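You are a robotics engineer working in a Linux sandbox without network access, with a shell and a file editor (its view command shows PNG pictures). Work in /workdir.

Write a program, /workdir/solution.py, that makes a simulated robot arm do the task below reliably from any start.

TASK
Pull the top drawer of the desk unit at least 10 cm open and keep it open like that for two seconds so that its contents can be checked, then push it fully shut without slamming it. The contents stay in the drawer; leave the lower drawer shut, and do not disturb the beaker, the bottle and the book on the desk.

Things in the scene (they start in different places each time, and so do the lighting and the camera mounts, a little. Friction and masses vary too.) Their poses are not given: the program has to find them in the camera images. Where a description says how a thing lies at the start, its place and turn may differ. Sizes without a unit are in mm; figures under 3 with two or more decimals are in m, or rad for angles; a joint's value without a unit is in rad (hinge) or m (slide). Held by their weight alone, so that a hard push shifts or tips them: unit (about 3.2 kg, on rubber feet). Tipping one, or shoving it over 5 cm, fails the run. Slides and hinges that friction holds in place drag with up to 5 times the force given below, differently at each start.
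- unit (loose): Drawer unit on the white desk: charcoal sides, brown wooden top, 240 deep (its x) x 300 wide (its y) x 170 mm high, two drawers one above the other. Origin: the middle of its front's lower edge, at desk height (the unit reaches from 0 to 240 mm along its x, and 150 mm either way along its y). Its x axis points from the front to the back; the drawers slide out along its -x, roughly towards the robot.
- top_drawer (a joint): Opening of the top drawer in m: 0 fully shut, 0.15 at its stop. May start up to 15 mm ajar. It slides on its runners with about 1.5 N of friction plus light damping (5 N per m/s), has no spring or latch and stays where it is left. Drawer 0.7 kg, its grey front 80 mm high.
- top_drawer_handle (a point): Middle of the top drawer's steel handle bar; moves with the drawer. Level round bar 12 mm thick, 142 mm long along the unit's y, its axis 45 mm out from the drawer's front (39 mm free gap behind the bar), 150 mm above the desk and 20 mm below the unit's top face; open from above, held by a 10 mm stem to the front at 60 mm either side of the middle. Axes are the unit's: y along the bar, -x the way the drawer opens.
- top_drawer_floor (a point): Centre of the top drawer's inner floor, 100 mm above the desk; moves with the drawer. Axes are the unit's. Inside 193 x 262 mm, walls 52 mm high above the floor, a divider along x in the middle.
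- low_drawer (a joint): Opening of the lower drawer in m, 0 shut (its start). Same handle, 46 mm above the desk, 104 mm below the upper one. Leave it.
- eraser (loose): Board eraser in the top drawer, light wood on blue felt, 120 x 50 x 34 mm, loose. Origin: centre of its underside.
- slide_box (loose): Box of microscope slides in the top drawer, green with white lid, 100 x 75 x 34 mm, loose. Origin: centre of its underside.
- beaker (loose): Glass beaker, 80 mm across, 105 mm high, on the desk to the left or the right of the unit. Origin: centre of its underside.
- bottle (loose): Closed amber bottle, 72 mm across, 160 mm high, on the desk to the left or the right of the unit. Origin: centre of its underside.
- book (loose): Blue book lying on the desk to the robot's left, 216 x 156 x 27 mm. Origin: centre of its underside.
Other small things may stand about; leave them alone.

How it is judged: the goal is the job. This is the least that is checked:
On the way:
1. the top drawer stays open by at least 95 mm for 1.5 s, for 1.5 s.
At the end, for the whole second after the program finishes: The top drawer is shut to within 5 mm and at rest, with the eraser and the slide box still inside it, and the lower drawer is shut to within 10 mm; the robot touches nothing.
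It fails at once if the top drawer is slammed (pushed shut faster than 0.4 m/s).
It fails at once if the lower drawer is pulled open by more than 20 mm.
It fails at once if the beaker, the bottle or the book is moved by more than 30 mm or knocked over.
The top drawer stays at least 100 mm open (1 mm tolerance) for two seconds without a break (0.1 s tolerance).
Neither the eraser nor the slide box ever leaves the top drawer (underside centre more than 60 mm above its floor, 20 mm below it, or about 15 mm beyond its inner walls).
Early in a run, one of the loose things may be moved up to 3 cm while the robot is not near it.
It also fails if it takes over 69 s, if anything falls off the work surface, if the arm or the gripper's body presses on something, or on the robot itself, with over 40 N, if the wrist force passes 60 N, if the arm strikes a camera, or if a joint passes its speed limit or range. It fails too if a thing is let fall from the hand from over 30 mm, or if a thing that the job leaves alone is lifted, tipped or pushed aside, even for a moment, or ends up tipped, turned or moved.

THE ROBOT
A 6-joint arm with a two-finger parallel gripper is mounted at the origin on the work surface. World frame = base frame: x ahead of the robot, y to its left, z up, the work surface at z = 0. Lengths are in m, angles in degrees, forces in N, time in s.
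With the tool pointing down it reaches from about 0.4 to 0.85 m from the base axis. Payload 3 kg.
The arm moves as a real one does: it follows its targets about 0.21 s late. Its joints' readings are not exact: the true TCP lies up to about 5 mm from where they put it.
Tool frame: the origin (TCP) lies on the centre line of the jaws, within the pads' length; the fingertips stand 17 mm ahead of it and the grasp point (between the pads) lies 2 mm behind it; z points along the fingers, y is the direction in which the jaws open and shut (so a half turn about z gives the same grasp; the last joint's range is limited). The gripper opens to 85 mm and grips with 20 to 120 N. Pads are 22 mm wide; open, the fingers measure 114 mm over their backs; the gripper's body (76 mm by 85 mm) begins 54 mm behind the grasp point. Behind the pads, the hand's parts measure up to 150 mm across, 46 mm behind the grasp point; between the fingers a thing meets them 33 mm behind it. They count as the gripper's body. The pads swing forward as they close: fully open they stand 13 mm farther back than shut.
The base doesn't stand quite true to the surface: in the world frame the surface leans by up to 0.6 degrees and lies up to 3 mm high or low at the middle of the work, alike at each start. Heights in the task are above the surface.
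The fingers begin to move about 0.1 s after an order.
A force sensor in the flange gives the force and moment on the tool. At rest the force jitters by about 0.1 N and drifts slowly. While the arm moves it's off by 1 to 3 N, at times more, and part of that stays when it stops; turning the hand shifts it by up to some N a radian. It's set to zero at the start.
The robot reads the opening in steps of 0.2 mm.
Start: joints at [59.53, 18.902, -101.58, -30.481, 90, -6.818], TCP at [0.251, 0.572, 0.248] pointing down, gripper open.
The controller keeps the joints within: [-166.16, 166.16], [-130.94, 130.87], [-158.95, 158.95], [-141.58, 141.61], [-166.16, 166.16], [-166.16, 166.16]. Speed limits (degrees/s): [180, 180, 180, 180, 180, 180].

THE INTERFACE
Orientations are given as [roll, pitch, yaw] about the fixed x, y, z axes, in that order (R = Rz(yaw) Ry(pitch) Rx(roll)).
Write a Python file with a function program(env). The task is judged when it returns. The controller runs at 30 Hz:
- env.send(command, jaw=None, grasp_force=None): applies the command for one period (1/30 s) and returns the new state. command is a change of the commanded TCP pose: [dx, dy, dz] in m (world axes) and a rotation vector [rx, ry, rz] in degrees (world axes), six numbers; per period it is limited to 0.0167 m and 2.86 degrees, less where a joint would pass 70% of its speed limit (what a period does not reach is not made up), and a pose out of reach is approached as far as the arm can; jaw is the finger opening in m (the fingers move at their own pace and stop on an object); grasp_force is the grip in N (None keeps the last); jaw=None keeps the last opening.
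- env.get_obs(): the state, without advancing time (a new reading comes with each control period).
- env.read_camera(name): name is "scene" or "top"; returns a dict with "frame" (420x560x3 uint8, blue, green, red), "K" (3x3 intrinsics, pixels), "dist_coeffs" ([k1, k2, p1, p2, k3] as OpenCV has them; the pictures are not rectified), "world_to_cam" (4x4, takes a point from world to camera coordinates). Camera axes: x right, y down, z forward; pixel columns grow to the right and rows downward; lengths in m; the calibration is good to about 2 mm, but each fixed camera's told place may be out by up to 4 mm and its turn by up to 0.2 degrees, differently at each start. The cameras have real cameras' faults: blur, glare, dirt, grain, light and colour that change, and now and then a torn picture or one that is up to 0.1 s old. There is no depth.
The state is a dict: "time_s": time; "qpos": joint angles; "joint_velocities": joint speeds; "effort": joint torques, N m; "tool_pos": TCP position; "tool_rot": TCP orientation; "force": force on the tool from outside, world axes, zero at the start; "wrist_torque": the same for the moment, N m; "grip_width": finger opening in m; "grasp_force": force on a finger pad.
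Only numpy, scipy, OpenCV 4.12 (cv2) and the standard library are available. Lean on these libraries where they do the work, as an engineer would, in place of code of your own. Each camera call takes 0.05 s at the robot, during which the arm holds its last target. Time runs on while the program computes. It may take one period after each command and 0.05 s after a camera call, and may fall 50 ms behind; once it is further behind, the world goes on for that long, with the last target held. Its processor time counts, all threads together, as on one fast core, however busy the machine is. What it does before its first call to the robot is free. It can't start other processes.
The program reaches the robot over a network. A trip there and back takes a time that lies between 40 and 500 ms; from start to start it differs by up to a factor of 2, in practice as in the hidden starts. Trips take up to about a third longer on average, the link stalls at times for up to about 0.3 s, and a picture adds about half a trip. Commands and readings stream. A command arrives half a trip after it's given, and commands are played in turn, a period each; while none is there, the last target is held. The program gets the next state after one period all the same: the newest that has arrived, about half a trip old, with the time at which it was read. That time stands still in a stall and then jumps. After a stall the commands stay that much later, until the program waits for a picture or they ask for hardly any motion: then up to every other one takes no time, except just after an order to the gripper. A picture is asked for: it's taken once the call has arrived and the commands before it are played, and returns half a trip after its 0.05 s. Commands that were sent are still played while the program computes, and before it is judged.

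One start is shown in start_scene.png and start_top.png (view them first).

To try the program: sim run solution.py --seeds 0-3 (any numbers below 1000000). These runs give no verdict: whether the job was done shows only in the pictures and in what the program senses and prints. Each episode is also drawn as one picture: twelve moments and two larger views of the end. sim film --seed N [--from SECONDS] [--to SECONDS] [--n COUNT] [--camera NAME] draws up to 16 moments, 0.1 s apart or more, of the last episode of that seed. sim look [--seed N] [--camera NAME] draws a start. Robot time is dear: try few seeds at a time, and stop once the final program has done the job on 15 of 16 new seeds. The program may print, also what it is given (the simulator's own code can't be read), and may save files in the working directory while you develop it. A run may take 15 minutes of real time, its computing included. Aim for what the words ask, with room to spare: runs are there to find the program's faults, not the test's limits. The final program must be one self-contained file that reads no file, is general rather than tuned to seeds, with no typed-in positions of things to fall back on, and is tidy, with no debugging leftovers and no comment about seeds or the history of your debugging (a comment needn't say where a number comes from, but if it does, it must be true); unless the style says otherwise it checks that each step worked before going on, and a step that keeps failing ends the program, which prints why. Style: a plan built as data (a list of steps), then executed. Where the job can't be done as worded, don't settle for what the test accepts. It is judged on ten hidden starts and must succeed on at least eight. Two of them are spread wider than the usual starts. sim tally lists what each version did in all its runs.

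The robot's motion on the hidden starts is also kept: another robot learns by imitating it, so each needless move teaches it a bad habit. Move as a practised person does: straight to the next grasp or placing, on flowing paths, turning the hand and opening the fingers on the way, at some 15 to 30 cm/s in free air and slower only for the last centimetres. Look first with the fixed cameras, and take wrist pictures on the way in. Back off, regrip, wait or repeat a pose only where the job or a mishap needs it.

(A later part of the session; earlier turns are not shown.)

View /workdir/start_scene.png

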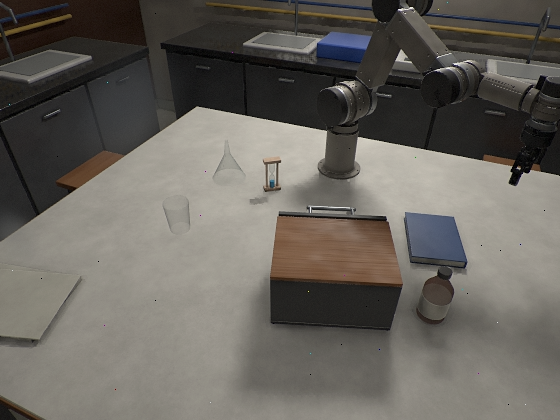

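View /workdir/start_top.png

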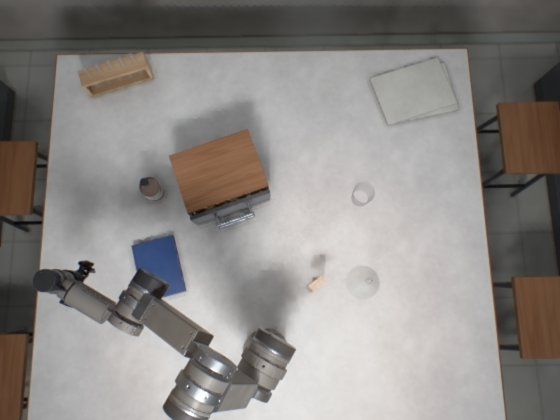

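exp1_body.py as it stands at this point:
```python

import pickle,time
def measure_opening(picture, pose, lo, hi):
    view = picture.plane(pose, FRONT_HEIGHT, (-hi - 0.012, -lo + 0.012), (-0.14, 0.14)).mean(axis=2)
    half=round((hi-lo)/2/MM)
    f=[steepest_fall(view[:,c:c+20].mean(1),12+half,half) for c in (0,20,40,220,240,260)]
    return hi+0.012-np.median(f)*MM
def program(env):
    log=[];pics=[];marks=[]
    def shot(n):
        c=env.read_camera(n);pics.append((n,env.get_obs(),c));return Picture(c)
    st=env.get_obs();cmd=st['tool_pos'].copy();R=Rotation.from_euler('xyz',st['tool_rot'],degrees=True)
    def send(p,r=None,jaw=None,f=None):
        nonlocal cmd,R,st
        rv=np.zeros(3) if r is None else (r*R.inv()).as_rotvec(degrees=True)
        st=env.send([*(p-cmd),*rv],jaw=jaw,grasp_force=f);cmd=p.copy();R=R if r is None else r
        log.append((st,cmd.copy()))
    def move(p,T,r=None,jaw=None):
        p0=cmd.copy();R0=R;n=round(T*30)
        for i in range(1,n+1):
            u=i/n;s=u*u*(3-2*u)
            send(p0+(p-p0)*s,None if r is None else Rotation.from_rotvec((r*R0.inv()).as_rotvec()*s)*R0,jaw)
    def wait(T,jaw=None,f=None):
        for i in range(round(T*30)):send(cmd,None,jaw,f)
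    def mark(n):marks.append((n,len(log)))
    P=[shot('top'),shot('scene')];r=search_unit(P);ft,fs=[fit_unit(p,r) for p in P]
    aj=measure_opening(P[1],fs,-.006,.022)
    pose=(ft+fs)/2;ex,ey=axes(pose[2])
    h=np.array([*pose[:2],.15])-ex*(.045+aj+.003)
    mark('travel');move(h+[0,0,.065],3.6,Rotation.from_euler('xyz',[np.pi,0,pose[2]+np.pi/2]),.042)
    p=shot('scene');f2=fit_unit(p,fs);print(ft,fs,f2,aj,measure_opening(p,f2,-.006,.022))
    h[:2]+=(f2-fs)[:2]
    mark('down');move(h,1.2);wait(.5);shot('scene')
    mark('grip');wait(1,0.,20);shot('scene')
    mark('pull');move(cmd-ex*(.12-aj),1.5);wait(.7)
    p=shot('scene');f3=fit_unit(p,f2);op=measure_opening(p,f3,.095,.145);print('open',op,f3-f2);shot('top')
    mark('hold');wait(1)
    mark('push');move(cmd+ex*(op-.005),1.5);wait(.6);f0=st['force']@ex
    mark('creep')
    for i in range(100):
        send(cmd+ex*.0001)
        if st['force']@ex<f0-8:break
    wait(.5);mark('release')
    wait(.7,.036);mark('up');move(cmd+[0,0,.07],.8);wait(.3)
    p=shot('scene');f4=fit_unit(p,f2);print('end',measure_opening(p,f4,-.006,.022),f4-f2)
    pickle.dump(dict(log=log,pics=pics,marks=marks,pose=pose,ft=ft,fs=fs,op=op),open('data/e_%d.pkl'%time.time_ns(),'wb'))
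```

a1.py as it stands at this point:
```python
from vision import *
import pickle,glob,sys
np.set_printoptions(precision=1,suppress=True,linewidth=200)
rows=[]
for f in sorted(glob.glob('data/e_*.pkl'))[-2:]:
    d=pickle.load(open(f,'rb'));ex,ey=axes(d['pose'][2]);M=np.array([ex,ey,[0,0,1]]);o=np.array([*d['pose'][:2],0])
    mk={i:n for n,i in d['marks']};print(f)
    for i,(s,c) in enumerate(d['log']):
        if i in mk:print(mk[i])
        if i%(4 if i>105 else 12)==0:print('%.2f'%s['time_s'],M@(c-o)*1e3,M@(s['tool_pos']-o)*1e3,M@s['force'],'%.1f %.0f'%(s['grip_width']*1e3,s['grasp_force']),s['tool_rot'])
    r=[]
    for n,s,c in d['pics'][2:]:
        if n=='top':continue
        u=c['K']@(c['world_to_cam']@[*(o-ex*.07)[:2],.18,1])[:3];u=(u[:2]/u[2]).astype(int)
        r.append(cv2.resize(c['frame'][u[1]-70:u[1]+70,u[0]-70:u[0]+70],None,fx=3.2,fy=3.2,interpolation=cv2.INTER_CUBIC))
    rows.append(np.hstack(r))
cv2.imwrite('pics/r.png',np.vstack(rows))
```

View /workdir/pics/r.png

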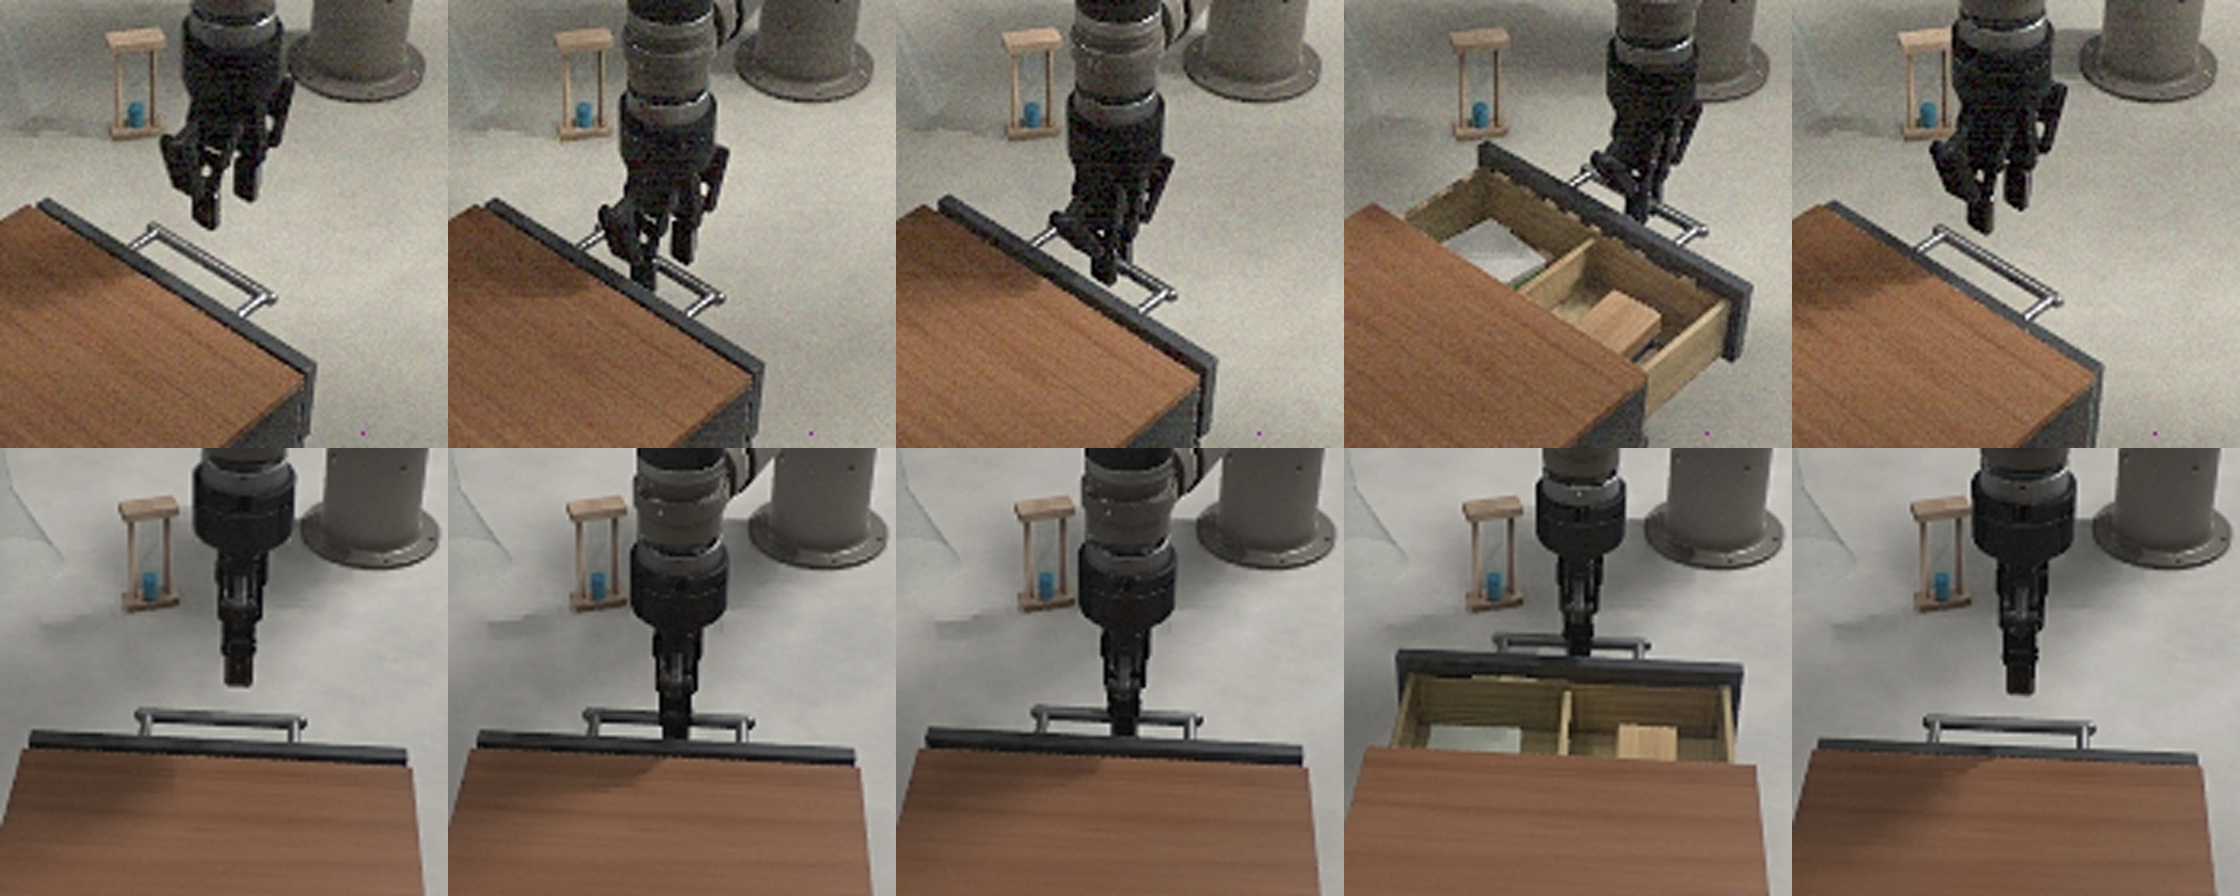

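```bash
cd /workdir; python3 - <<'E'
s=open('exp1_body.py').read()
s=s.replace("mark('grip');wait(1,0.,20);shot('scene')","mark('grip');wait(.8,.014,20)\n    for j in (.013,.012,.0115,.011,.0105,.010,.009,.0125):wait(.53,j);print(j,st['grip_width'],st['grasp_force'],st['force'].round(1))\n    shot('scene')")
s=s.replace("range(100)","range(130)").replace("ex*.0001)","ex*.00017)").replace("f0-8","f0-7")
open('exp1_body.py','w').write(s)
s=open('a1.py').read()
s=s.replace("if i%(4 if i>105 else 12)==0","if i%5==0 and i>=d['marks'][3][1]")
open('a1.py','w').write(s)
E
cat vision.py exp1_body.py > exp1.py; sim run exp1.py --seeds 0-1; python3 a1.py
```

```text
seed 0: ran (23.89 s, 0.07 s of it while the program computed)
  peaks (forces smoothed over 0.04 s; joint_speed as a share of its limit): {'wrist_N': 17.23, 'joint_speed': 0.17}
  printed:
    [ 0.63690133  0.02587886 -0.3373363 ] [ 0.6287259   0.02792473 -0.33886159] [ 0.62935006  0.02799333 -0.34089118] 0.003566506606917534 0.004176559605635222
    0.013 0.013026 2.658953368663788 [5.  0.9 0.8]
    0.012 0.012024 2.6703856140375137 [5.  1.2 0.9]
    0.0115 0.011689999999999999 7.216686084866524 [5.2 1.  1.6]
    0.011 0.011356 15.229285061359406 [5.3 1.3 2.1]
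    0.0105 0.011189 19.74254161119461 [5.1 1.4 3. ]
    0.01 0.011189 19.74255234003067 [5.1 1.2 2.8]
    0.009 0.011189 19.74268287420273 [5.3 0.9 2.8]
    0.0125 0.012525 0.0682343216612935 [-0.6  0.2  0. ]
    open 0.1295447490811331 [ 0.00109033 -0.00085493  0.00252117]
    end -0.0004214064796963582 [ 0.00322304  0.00025861 -0.00328287]
seed 1: ran (23.35 s, 0.08 s of it while the program computed)
  peaks (forces smoothed over 0.04 s; joint_speed as a share of its limit): {'wrist_N': 17.39, 'joint_speed': 0.26}
  printed:
    [0.62798983 0.05021508 0.31418041] [0.64107409 0.04670774 0.31361675] [0.64113616 0.04659355 0.31356836] 0.010180418007493367 0.010466713952753615
    0.013 0.013026 1.1531006544828415 [5.  5.1 0.4]
    0.012 0.012024 1.35130895068869 [4.6 4.9 0.7]
    0.0115 0.011689999999999999 7.087666913866997 [6.  5.3 0.8]
    0.011 0.011356 15.189148932695389 [5.5 5.4 1.1]
    0.0105 0.011189 19.72167134284973 [5.3 5.2 1.8]
    0.01 0.011189 19.72187340259552 [5.2 5.2 1.9]
    0.009 0.011189 19.72143530845642 [5.5 5.4 1.9]
    0.0125 0.012525 0.0 [2.9 4.1 0.6]
    open 0.12392167154907997 [7.75743212e-04 6.15859287e-05 2.96344294e-04]
    end -1.2193864756156192e-05 [ 0.00200243  0.00090268 -0.00127362]
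seed 0 drawn, picture: /workdir/pics/film_20_0.png
seed 1 drawn, picture: /workdir/pics/film_20_1.png
2 run
data/e_1799214662085050739.pkl
travel
down
grip
pull
12.03 [-61.9  -0.1 150. ] [-57.9  -0.  150.7] [4.1 2.8 0.7] 12.5 0 [180.   -0.1 108. ]
12.20 [-72.   -0.1 150. ] [-58.1   0.1 150.4] [7.3 2.5 2.6] 12.5 2 [-180.    -0.1  108. ]
12.37 [-86.6  -0.1 150. ] [-62.4   0.4 147. ] [7.3 2.6 2. ] 12.5 2 [-179.7   -0.2  108. ]
12.53 [-104.    -0.1  150. ] [-71.5   0.4 147.4] [ 7.6  2.9 -3. ] 12.5 2 [-179.7   -0.2  108. ]
12.70 [-122.2   -0.1  150. ] [-84.3   0.1 149.3] [ 7.6  3.3 -2. ] 12.5 2 [-179.9   -0.1  108. ]
12.87 [-139.5   -0.1  150. ] [-100.6    0.1  149.8] [ 8.5  3.1 -3.9] 12.5 2 [-179.9   -0.1  108. ]
13.03 [-154.1   -0.1  150. ] [-117.4    0.   149.9] [ 7.2  3.8 -2.9] 12.5 2 [-179.9   -0.1  108. ]
13.20 [-164.2   -0.1  150. ] [-135.5    0.   150. ] [ 7.2  3.  -2.5] 12.5 2 [-179.9   -0.1  108. ]
13.37 [-168.    -0.1  150. ] [-149.9   -0.   150.3] [ 8.   3.2 -2.7] 12.5 2 [-180.    -0.1  108. ]
13.53 [-168.    -0.1  150. ] [-160.7   -0.   150.5] [ 7.1  2.9 -3.2] 12.5 2 [180.   -0.1 108. ]
13.70 [-168.    -0.1  150. ] [-166.    -0.   150.6] [ 7.   2.7 -3.6] 12.5 2 [180.   -0.1 108. ]
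13.87 [-168.    -0.1  150. ] [-167.4   -0.   150.6] [ 7.9  2.8 -3.5] 12.5 2 [180.   -0.1 108. ]
14.03 [-168.    -0.1  150. ] [-167.7   -0.   150.6] [ 7.7  2.1 -3.5] 12.5 2 [180.   -0.1 108. ]
hold
14.80 [-168.    -0.1  150. ] [-167.8   -0.   150.6] [ 7.3  2.6 -3.3] 12.5 2 [180.   -0.1 108. ]
14.96 [-168.    -0.1  150. ] [-167.8    0.   150.6] [ 7.6  2.3 -3.4] 12.5 2 [180.   -0.1 108. ]
15.12 [-168.    -0.1  150. ] [-167.8   -0.   150.6] [ 7.2  2.6 -3.2] 12.5 2 [180.   -0.1 108. ]
15.30 [-168.    -0.1  150. ] [-167.8    0.   150.6] [ 7.1  2.4 -3.3] 12.5 2 [180.   -0.1 108. ]
15.47 [-168.    -0.1  150. ] [-167.7    0.   150.6] [ 7.6  2.2 -3.1] 12.5 2 [180.   -0.1 108. ]
15.63 [-168.    -0.1  150. ] [-167.7    0.   150.6] [ 7.4  2.2 -3.4] 12.5 2 [180.   -0.1 108. ]
push
15.80 [-165.3   -0.1  150. ] [-167.7   -0.   150.6] [ 7.6  2.3 -3.4] 12.5 2 [180.   -0.1 108. ]
15.97 [-155.6   -0.1  150. ] [-167.8    0.   150.6] [ 7.4  2.6 -3.2] 12.5 2 [180.   -0.1 108. ]
16.13 [-140.6   -0.1  150. ] [-167.2   -0.3  151. ] [ 2.3  3.5 -0.6] 12.5 0 [179.9  -0.  108. ]
16.28 [-122.3   -0.1  150. ] [-159.    -2.5  152.3] [-0.9  6.2 -0.5] 12.5 2 [179.7   0.1 107.8]
16.47 [-102.6   -0.1  150. ] [-143.2   -2.1  151.9] [-1.3  0.9  1.6] 12.5 2 [179.8   0.  107.9]
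16.62 [-83.5  -0.1 150. ] [-126.7   -1.5  151.4] [-0.9 -0.2  2.2] 12.5 2 [179.9  -0.  107.9]
16.80 [-66.9  -0.1 150. ] [-106.8   -1.4  151.3] [-1.   0.2  1.6] 12.5 2 [179.9  -0.  107.9]
16.96 [-54.8  -0.1 150. ] [-88.8  -1.4 151.3] [-0.4 -0.2  2.3] 12.5 2 [179.9  -0.  107.9]
17.13 [-49.2  -0.1 150. ] [-71.1  -1.4 151.2] [-0.8  1.   1.1] 12.5 2 [179.9  -0.  107.9]
17.29 [-49.1  -0.1 150. ] [-58.7  -0.9 151. ] [-0.1 -0.8  1. ] 12.5 2 [179.9  -0.  107.9]
17.47 [-49.1  -0.1 150. ] [-51.3  -0.3 150.7] [ 0.3 -0.2  1.5] 12.5 2 [180.   -0.1 108. ]
17.62 [-49.1  -0.1 150. ] [-49.4  -0.1 150.6] [-0.4  0.5  1.5] 12.5 2 [180.   -0.1 108. ]
creep
17.80 [-48.9  -0.1 150. ] [-48.9  -0.1 150.6] [-0.5  0.5  1.3] 12.5 2 [180.   -0.1 108. ]
17.95 [-48.   -0.1 150. ] [-48.9  -0.  150.6] [-0.2  0.6  1.5] 12.5 2 [180.   -0.1 108. ]
18.13 [-47.2  -0.1 150. ] [-48.6  -0.  150.6] [-0.3  0.3  1.8] 12.5 2 [180.   -0.1 108. ]
18.29 [-46.3  -0.1 150. ] [-48.   -0.  150.6] [-0.3 -0.3  1.6] 12.5 2 [180.   -0.1 108. ]
18.46 [-45.5  -0.1 150. ] [-47.2  -0.  150.6] [-0.8 -0.4  2.1] 12.5 2 [180.   -0.1 108. ]
18.63 [-44.6  -0.1 150. ] [-46.3  -0.  150.6] [-0.1  0.2  1.7] 12.5 2 [180.   -0.1 108. ]
18.80 [-43.8  -0.1 150. ] [-45.5  -0.  150.6] [-0.2 -0.2  1.4] 12.5 2 [180.   -0.1 108. ]
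18.97 [-42.9  -0.1 150. ] [-44.6  -0.  150.6] [-0.3 -0.4  1.6] 12.5 2 [180.   -0.1 108. ]
19.13 [-42.1  -0.1 150. ] [-43.8  -0.  150.6] [-0.3 -0.4  1.6] 12.5 2 [180.   -0.1 108. ]
19.29 [-41.2  -0.1 150. ] [-43.   -0.  150.6] [ 0.1 -0.1  1.2] 12.5 2 [180.   -0.1 108. ]
19.45 [-40.9  -0.1 150. ] [-42.5  -0.1 150.4] [-10.9   1.2   9.3] 12.5 7 [-180.    -0.1  108. ]
19.63 [-40.9  -0.1 150. ] [-41.6  -0.  150.4] [-11.5   2.3   8.8] 12.5 7 [-180.    -0.1  108. ]
19.80 [-40.9  -0.1 150. ] [-41.1   0.  150.5] [-11.5   2.1   9.2] 12.5 7 [-180.    -0.1  108. ]
release
19.97 [-40.9  -0.1 150. ] [-41.    0.  150.4] [-11.5   2.6   9. ] 12.5 7 [-180.    -0.1  108. ]
20.12 [-40.9  -0.1 150. ] [-41.    0.  150.4] [-12.1   2.4   9.2] 12.5 7 [-180.    -0.1  108. ]
20.30 [-40.9  -0.1 150. ] [-40.7   0.  150.5] [ 2.7  2.6 -0.5] 35.1 0 [-180.    -0.1  108. ]
20.47 [-40.9  -0.1 150. ] [-40.7   0.  150.4] [ 2.7  2.5 -0.1] 36.1 0 [-180.    -0.1  108. ]
up
20.63 [-40.9  -0.1 151.4] [-40.7   0.  150.5] [ 2.9  2.5 -0.2] 36.1 0 [-180.    -0.1  108. ]
20.78 [-40.9  -0.1 164.4] [-40.7   0.  150.4] [ 2.8  2.2 -0.3] 36.1 0 [-180.    -0.1  108. ]
20.97 [-40.9  -0.1 185. ] [-41.    0.1 150.1] [3.3 2.5 0.1] 36.1 0 [-179.8   -0.1  108. ]
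21.13 [-40.9  -0.1 205.6] [-41.2   0.2 159.4] [ 3.5  3.6 -1.4] 36.1 0 [-179.7   -0.2  108. ]
21.30 [-40.9  -0.1 218.6] [-40.7  -0.  178.6] [ 4.   2.8 -0.3] 36.1 0 [-179.8   -0.1  108. ]
21.45 [-40.9  -0.1 220. ] [-40.5  -0.1 196.4] [3.5 2.6 0.1] 36.1 0 [-179.9   -0.1  108. ]
21.63 [-40.9  -0.1 220. ] [-40.5  -0.1 212.8] [ 3.7  2.4 -0.1] 36.1 0 [-179.9   -0.1  108. ]
data/e_1799214662932282845.pkl
travel
down
grip
pull
12.10 [-55.    0.3 150. ] [-50.6   0.4 150.8] [-0.7 -0.1 -0.1] 12.5 0 [179.9  -0.1  70.6]
12.26 [-65.7   0.3 150. ] [-50.6   0.3 150.8] [0.3 0.6 0.8] 12.5 0 [179.9  -0.1  70.6]
12.42 [-81.2   0.3 150. ] [-54.   -0.7 147.5] [4.4 1.6 4.7] 12.5 3 [-179.7    0.    70.6]
12.60 [-99.6   0.3 150. ] [-63.2  -2.8 145.5] [6.8 6.8 2.7] 12.5 3 [-179.5    0.1   70.6]
12.76 [-118.9    0.3  150. ] [-76.2  -3.  145.5] [6.1 7.3 1.8] 12.5 3 [-179.4    0.1   70.5]
12.93 [-137.2    0.3  150. ] [-93.4  -2.9 145.6] [6.8 6.4 0.1] 12.5 3 [-179.4    0.1   70.5]
13.09 [-152.7    0.3  150. ] [-112.2   -2.9  145.6] [ 6.3  7.1 -0.8] 12.5 3 [-179.4    0.1   70.5]
13.27 [-163.4    0.3  150. ] [-131.5   -2.8  145.7] [ 5.1  6.7 -1.7] 12.5 3 [-179.4    0.1   70.5]
13.43 [-167.4    0.3  150. ] [-147.6   -2.7  145.7] [ 4.9  6.8 -1.5] 12.5 3 [-179.4    0.1   70.5]
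13.60 [-167.4    0.3  150. ] [-159.4   -2.7  145.8] [ 5.4  6.2 -2.7] 12.5 3 [-179.4    0.1   70.5]
13.76 [-167.4    0.3  150. ] [-165.1   -2.8  145.8] [ 5.7  6.2 -2.6] 12.5 3 [-179.4    0.1   70.5]
13.93 [-167.4    0.3  150. ] [-166.9   -2.8  145.8] [ 5.2  6.7 -2.1] 12.5 3 [-179.4    0.1   70.5]
14.08 [-167.4    0.3  150. ] [-167.2   -2.8  145.8] [ 5.2  6.6 -2.2] 12.5 3 [-179.4    0.1   70.5]
hold
14.87 [-167.4    0.3  150. ] [-167.3   -2.8  145.8] [ 5.   6.8 -2.5] 12.5 3 [-179.4    0.1   70.5]
15.04 [-167.4    0.3  150. ] [-167.3   -2.8  145.8] [ 5.1  6.6 -2.6] 12.5 3 [-179.4    0.1   70.5]
15.21 [-167.4    0.3  150. ] [-167.3   -2.8  145.8] [ 5.2  6.5 -2.6] 12.5 3 [-179.4    0.1   70.5]
15.36 [-167.4    0.3  150. ] [-167.3   -2.8  145.8] [ 5.3  6.5 -2.4] 12.5 3 [-179.4    0.1   70.5]
15.53 [-167.4    0.3  150. ] [-167.3   -2.8  145.8] [ 5.2  6.6 -2.4] 12.5 3 [-179.4    0.1   70.5]
15.71 [-167.4    0.3  150. ] [-167.3   -2.8  145.8] [ 5.3  6.9 -2.3] 12.5 3 [-179.4    0.1   70.5]
push
15.88 [-164.7    0.3  150. ] [-167.3   -2.8  145.8] [ 5.3  6.5 -2.1] 12.5 3 [-179.4    0.1   70.5]
16.03 [-154.5    0.3  150. ] [-167.3   -2.8  145.8] [ 5.3  6.5 -2.3] 12.5 3 [-179.4    0.1   70.5]
16.19 [-138.8    0.3  150. ] [-167.3   -2.8  145.8] [ 5.5  6.9 -2.4] 12.5 3 [-179.4    0.1   70.5]
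16.36 [-119.6    0.3  150. ] [-160.4   -0.4  147.8] [-7.6 -5.5 -2.9] 12.5 3 [-179.7    0.    70.5]
16.52 [-98.9   0.3 150. ] [-147.1    0.5  147.8] [-8.6 -5.7 -2.8] 12.5 3 [-179.7    0.    70.7]
16.71 [-78.9   0.3 150. ] [-130.7    0.5  147.9] [-8.6 -5.7 -2.6] 12.5 3 [-179.7    0.    70.6]
16.87 [-61.6   0.3 150. ] [-114.6    0.6  147.9] [-7.6 -6.  -2.1] 12.5 3 [-179.7    0.    70.6]
17.04 [-48.9   0.3 150. ] [-94.1   0.7 147.9] [-7.8 -7.8 -1.1] 12.5 3 [-179.7    0.    70.6]
17.21 [-43.1   0.3 150. ] [-75.5   0.7 147.9] [-7.4 -6.6 -2.2] 12.5 3 [-179.7    0.    70.6]
17.37 [-42.9   0.3 150. ] [-61.    0.7 147.9] [-7.2 -7.3 -2. ] 12.5 3 [-179.8    0.    70.6]
17.52 [-42.9   0.3 150. ] [-51.4   0.7 147.8] [-7.5 -6.1 -2.2] 12.5 3 [-179.8    0.    70.6]
17.71 [-42.9   0.3 150. ] [-47.3   0.7 147.8] [-7.9 -7.  -1.5] 12.5 3 [-179.8    0.    70.6]
creep
17.88 [-42.7   0.3 150. ] [-46.5   0.7 147.8] [-7.7 -6.6 -1.5] 12.5 3 [-179.8    0.    70.6]
18.02 [-41.9   0.3 150. ] [-46.3   0.7 147.8] [-7.4 -6.5 -0.9] 12.5 3 [-179.8    0.    70.6]
18.21 [-41.    0.3 150. ] [-46.1   0.7 147.8] [-8.1 -6.9 -1.5] 12.5 3 [-179.8    0.    70.6]
18.36 [-40.2   0.3 150. ] [-45.5   0.7 147.8] [-7.5 -7.1 -1. ] 12.5 3 [-179.8    0.    70.6]
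18.53 [-39.3   0.3 150. ] [-44.7   0.7 147.8] [-7.3 -7.1 -0.6] 12.5 3 [-179.8    0.    70.6]
18.71 [-38.5   0.3 150. ] [-43.8   0.7 147.8] [-7.5 -6.5 -1. ] 12.5 3 [-179.8    0.    70.6]
18.88 [-37.6   0.3 150. ] [-42.9   0.7 147.8] [-7.4 -6.8 -1.4] 12.5 3 [-179.8    0.    70.6]
19.04 [-36.8   0.3 150. ] [-42.1   0.7 147.8] [-7.2 -7.2 -1.3] 12.5 3 [-179.8    0.    70.6]
19.21 [-35.9   0.3 150. ] [-41.2   0.7 147.8] [-7.4 -6.8 -1.3] 12.5 3 [-179.8    0.    70.6]
19.36 [-35.1   0.3 150. ] [-40.5   0.7 147.8] [-7.9 -7.3 -2. ] 12.5 3 [-179.8    0.    70.6]
19.54 [-34.2   0.3 150. ] [-39.5   0.7 147.8] [-7.2 -7.  -0.9] 12.5 3 [-179.8    0.    70.6]
19.71 [-33.4   0.3 150. ] [-38.7   0.7 147.8] [-7.5 -6.8 -0.5] 12.5 3 [-179.8    0.    70.6]
19.88 [-32.5   0.3 150. ] [-37.9   0.7 147.7] [-13.   -8.6   2.5] 12.5 6 [-179.7    0.    70.6]
20.03 [-32.3   0.3 150. ] [-37.4   0.9 147.7] [-16.7  -4.5   4.7] 12.5 8 [-179.7    0.    70.6]
20.21 [-32.3   0.3 150. ] [-36.7   1.3 147.7] [-16.8  -4.4   4.4] 12.5 8 [-179.7    0.    70.7]
20.37 [-32.3   0.3 150. ] [-36.4   1.4 147.7] [-17.4  -3.8   4.9] 12.5 8 [-179.7   -0.    70.7]
release
20.53 [-32.3   0.3 150. ] [-36.3   1.5 147.7] [-17.   -3.1   4.6] 12.5 8 [-179.7   -0.    70.7]
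20.71 [-32.3   0.3 150. ] [-36.1   1.5 147.9] [-1.1 -0.1 -0.9] 15.0 0 [-179.8   -0.    70.7]
20.88 [-32.3   0.3 150. ] [-34.    1.5 149.7] [-0.9 -0.4 -0. ] 35.9 0 [-180.    -0.1   70.7]
21.04 [-32.3   0.3 150. ] [-33.    0.8 150.3] [-1.5 -0.1 -0.2] 36.1 0 [180.   -0.1  70.6]
up
21.20 [-32.3   0.3 153. ] [-32.5   0.5 150.6] [-1.4  0.2  0. ] 36.1 0 [180.   -0.1  70.6]
21.38 [-32.3   0.3 168.1] [-32.4   0.5 150.2] [-1.5  0.1  0.4] 36.1 0 [-180.    -0.1   70.6]
21.53 [-32.3   0.3 189.4] [-33.2   0.3 149.4] [-1.6  0.3 -1.2] 36.1 0 [-179.6    0.    70.6]
21.71 [-32.3   0.3 209.1] [-32.8   0.4 162.7] [-1.2 -0.3 -1.2] 36.1 0 [-179.7    0.    70.6]
21.88 [-32.3   0.3 219.6] [-32.3   0.5 182.4] [-0.7 -0.8 -0.4] 36.1 0 [-179.8   -0.    70.6]
22.04 [-32.3   0.3 220. ] [-32.2   0.5 201.6] [-1.   0.   0.3] 36.1 0 [-179.8   -0.    70.6]
22.20 [-32.3   0.3 220. ] [-32.2   0.5 214.2] [-1.   0.2 -0.6] 36.1 0 [-179.9   -0.    70.6]
```

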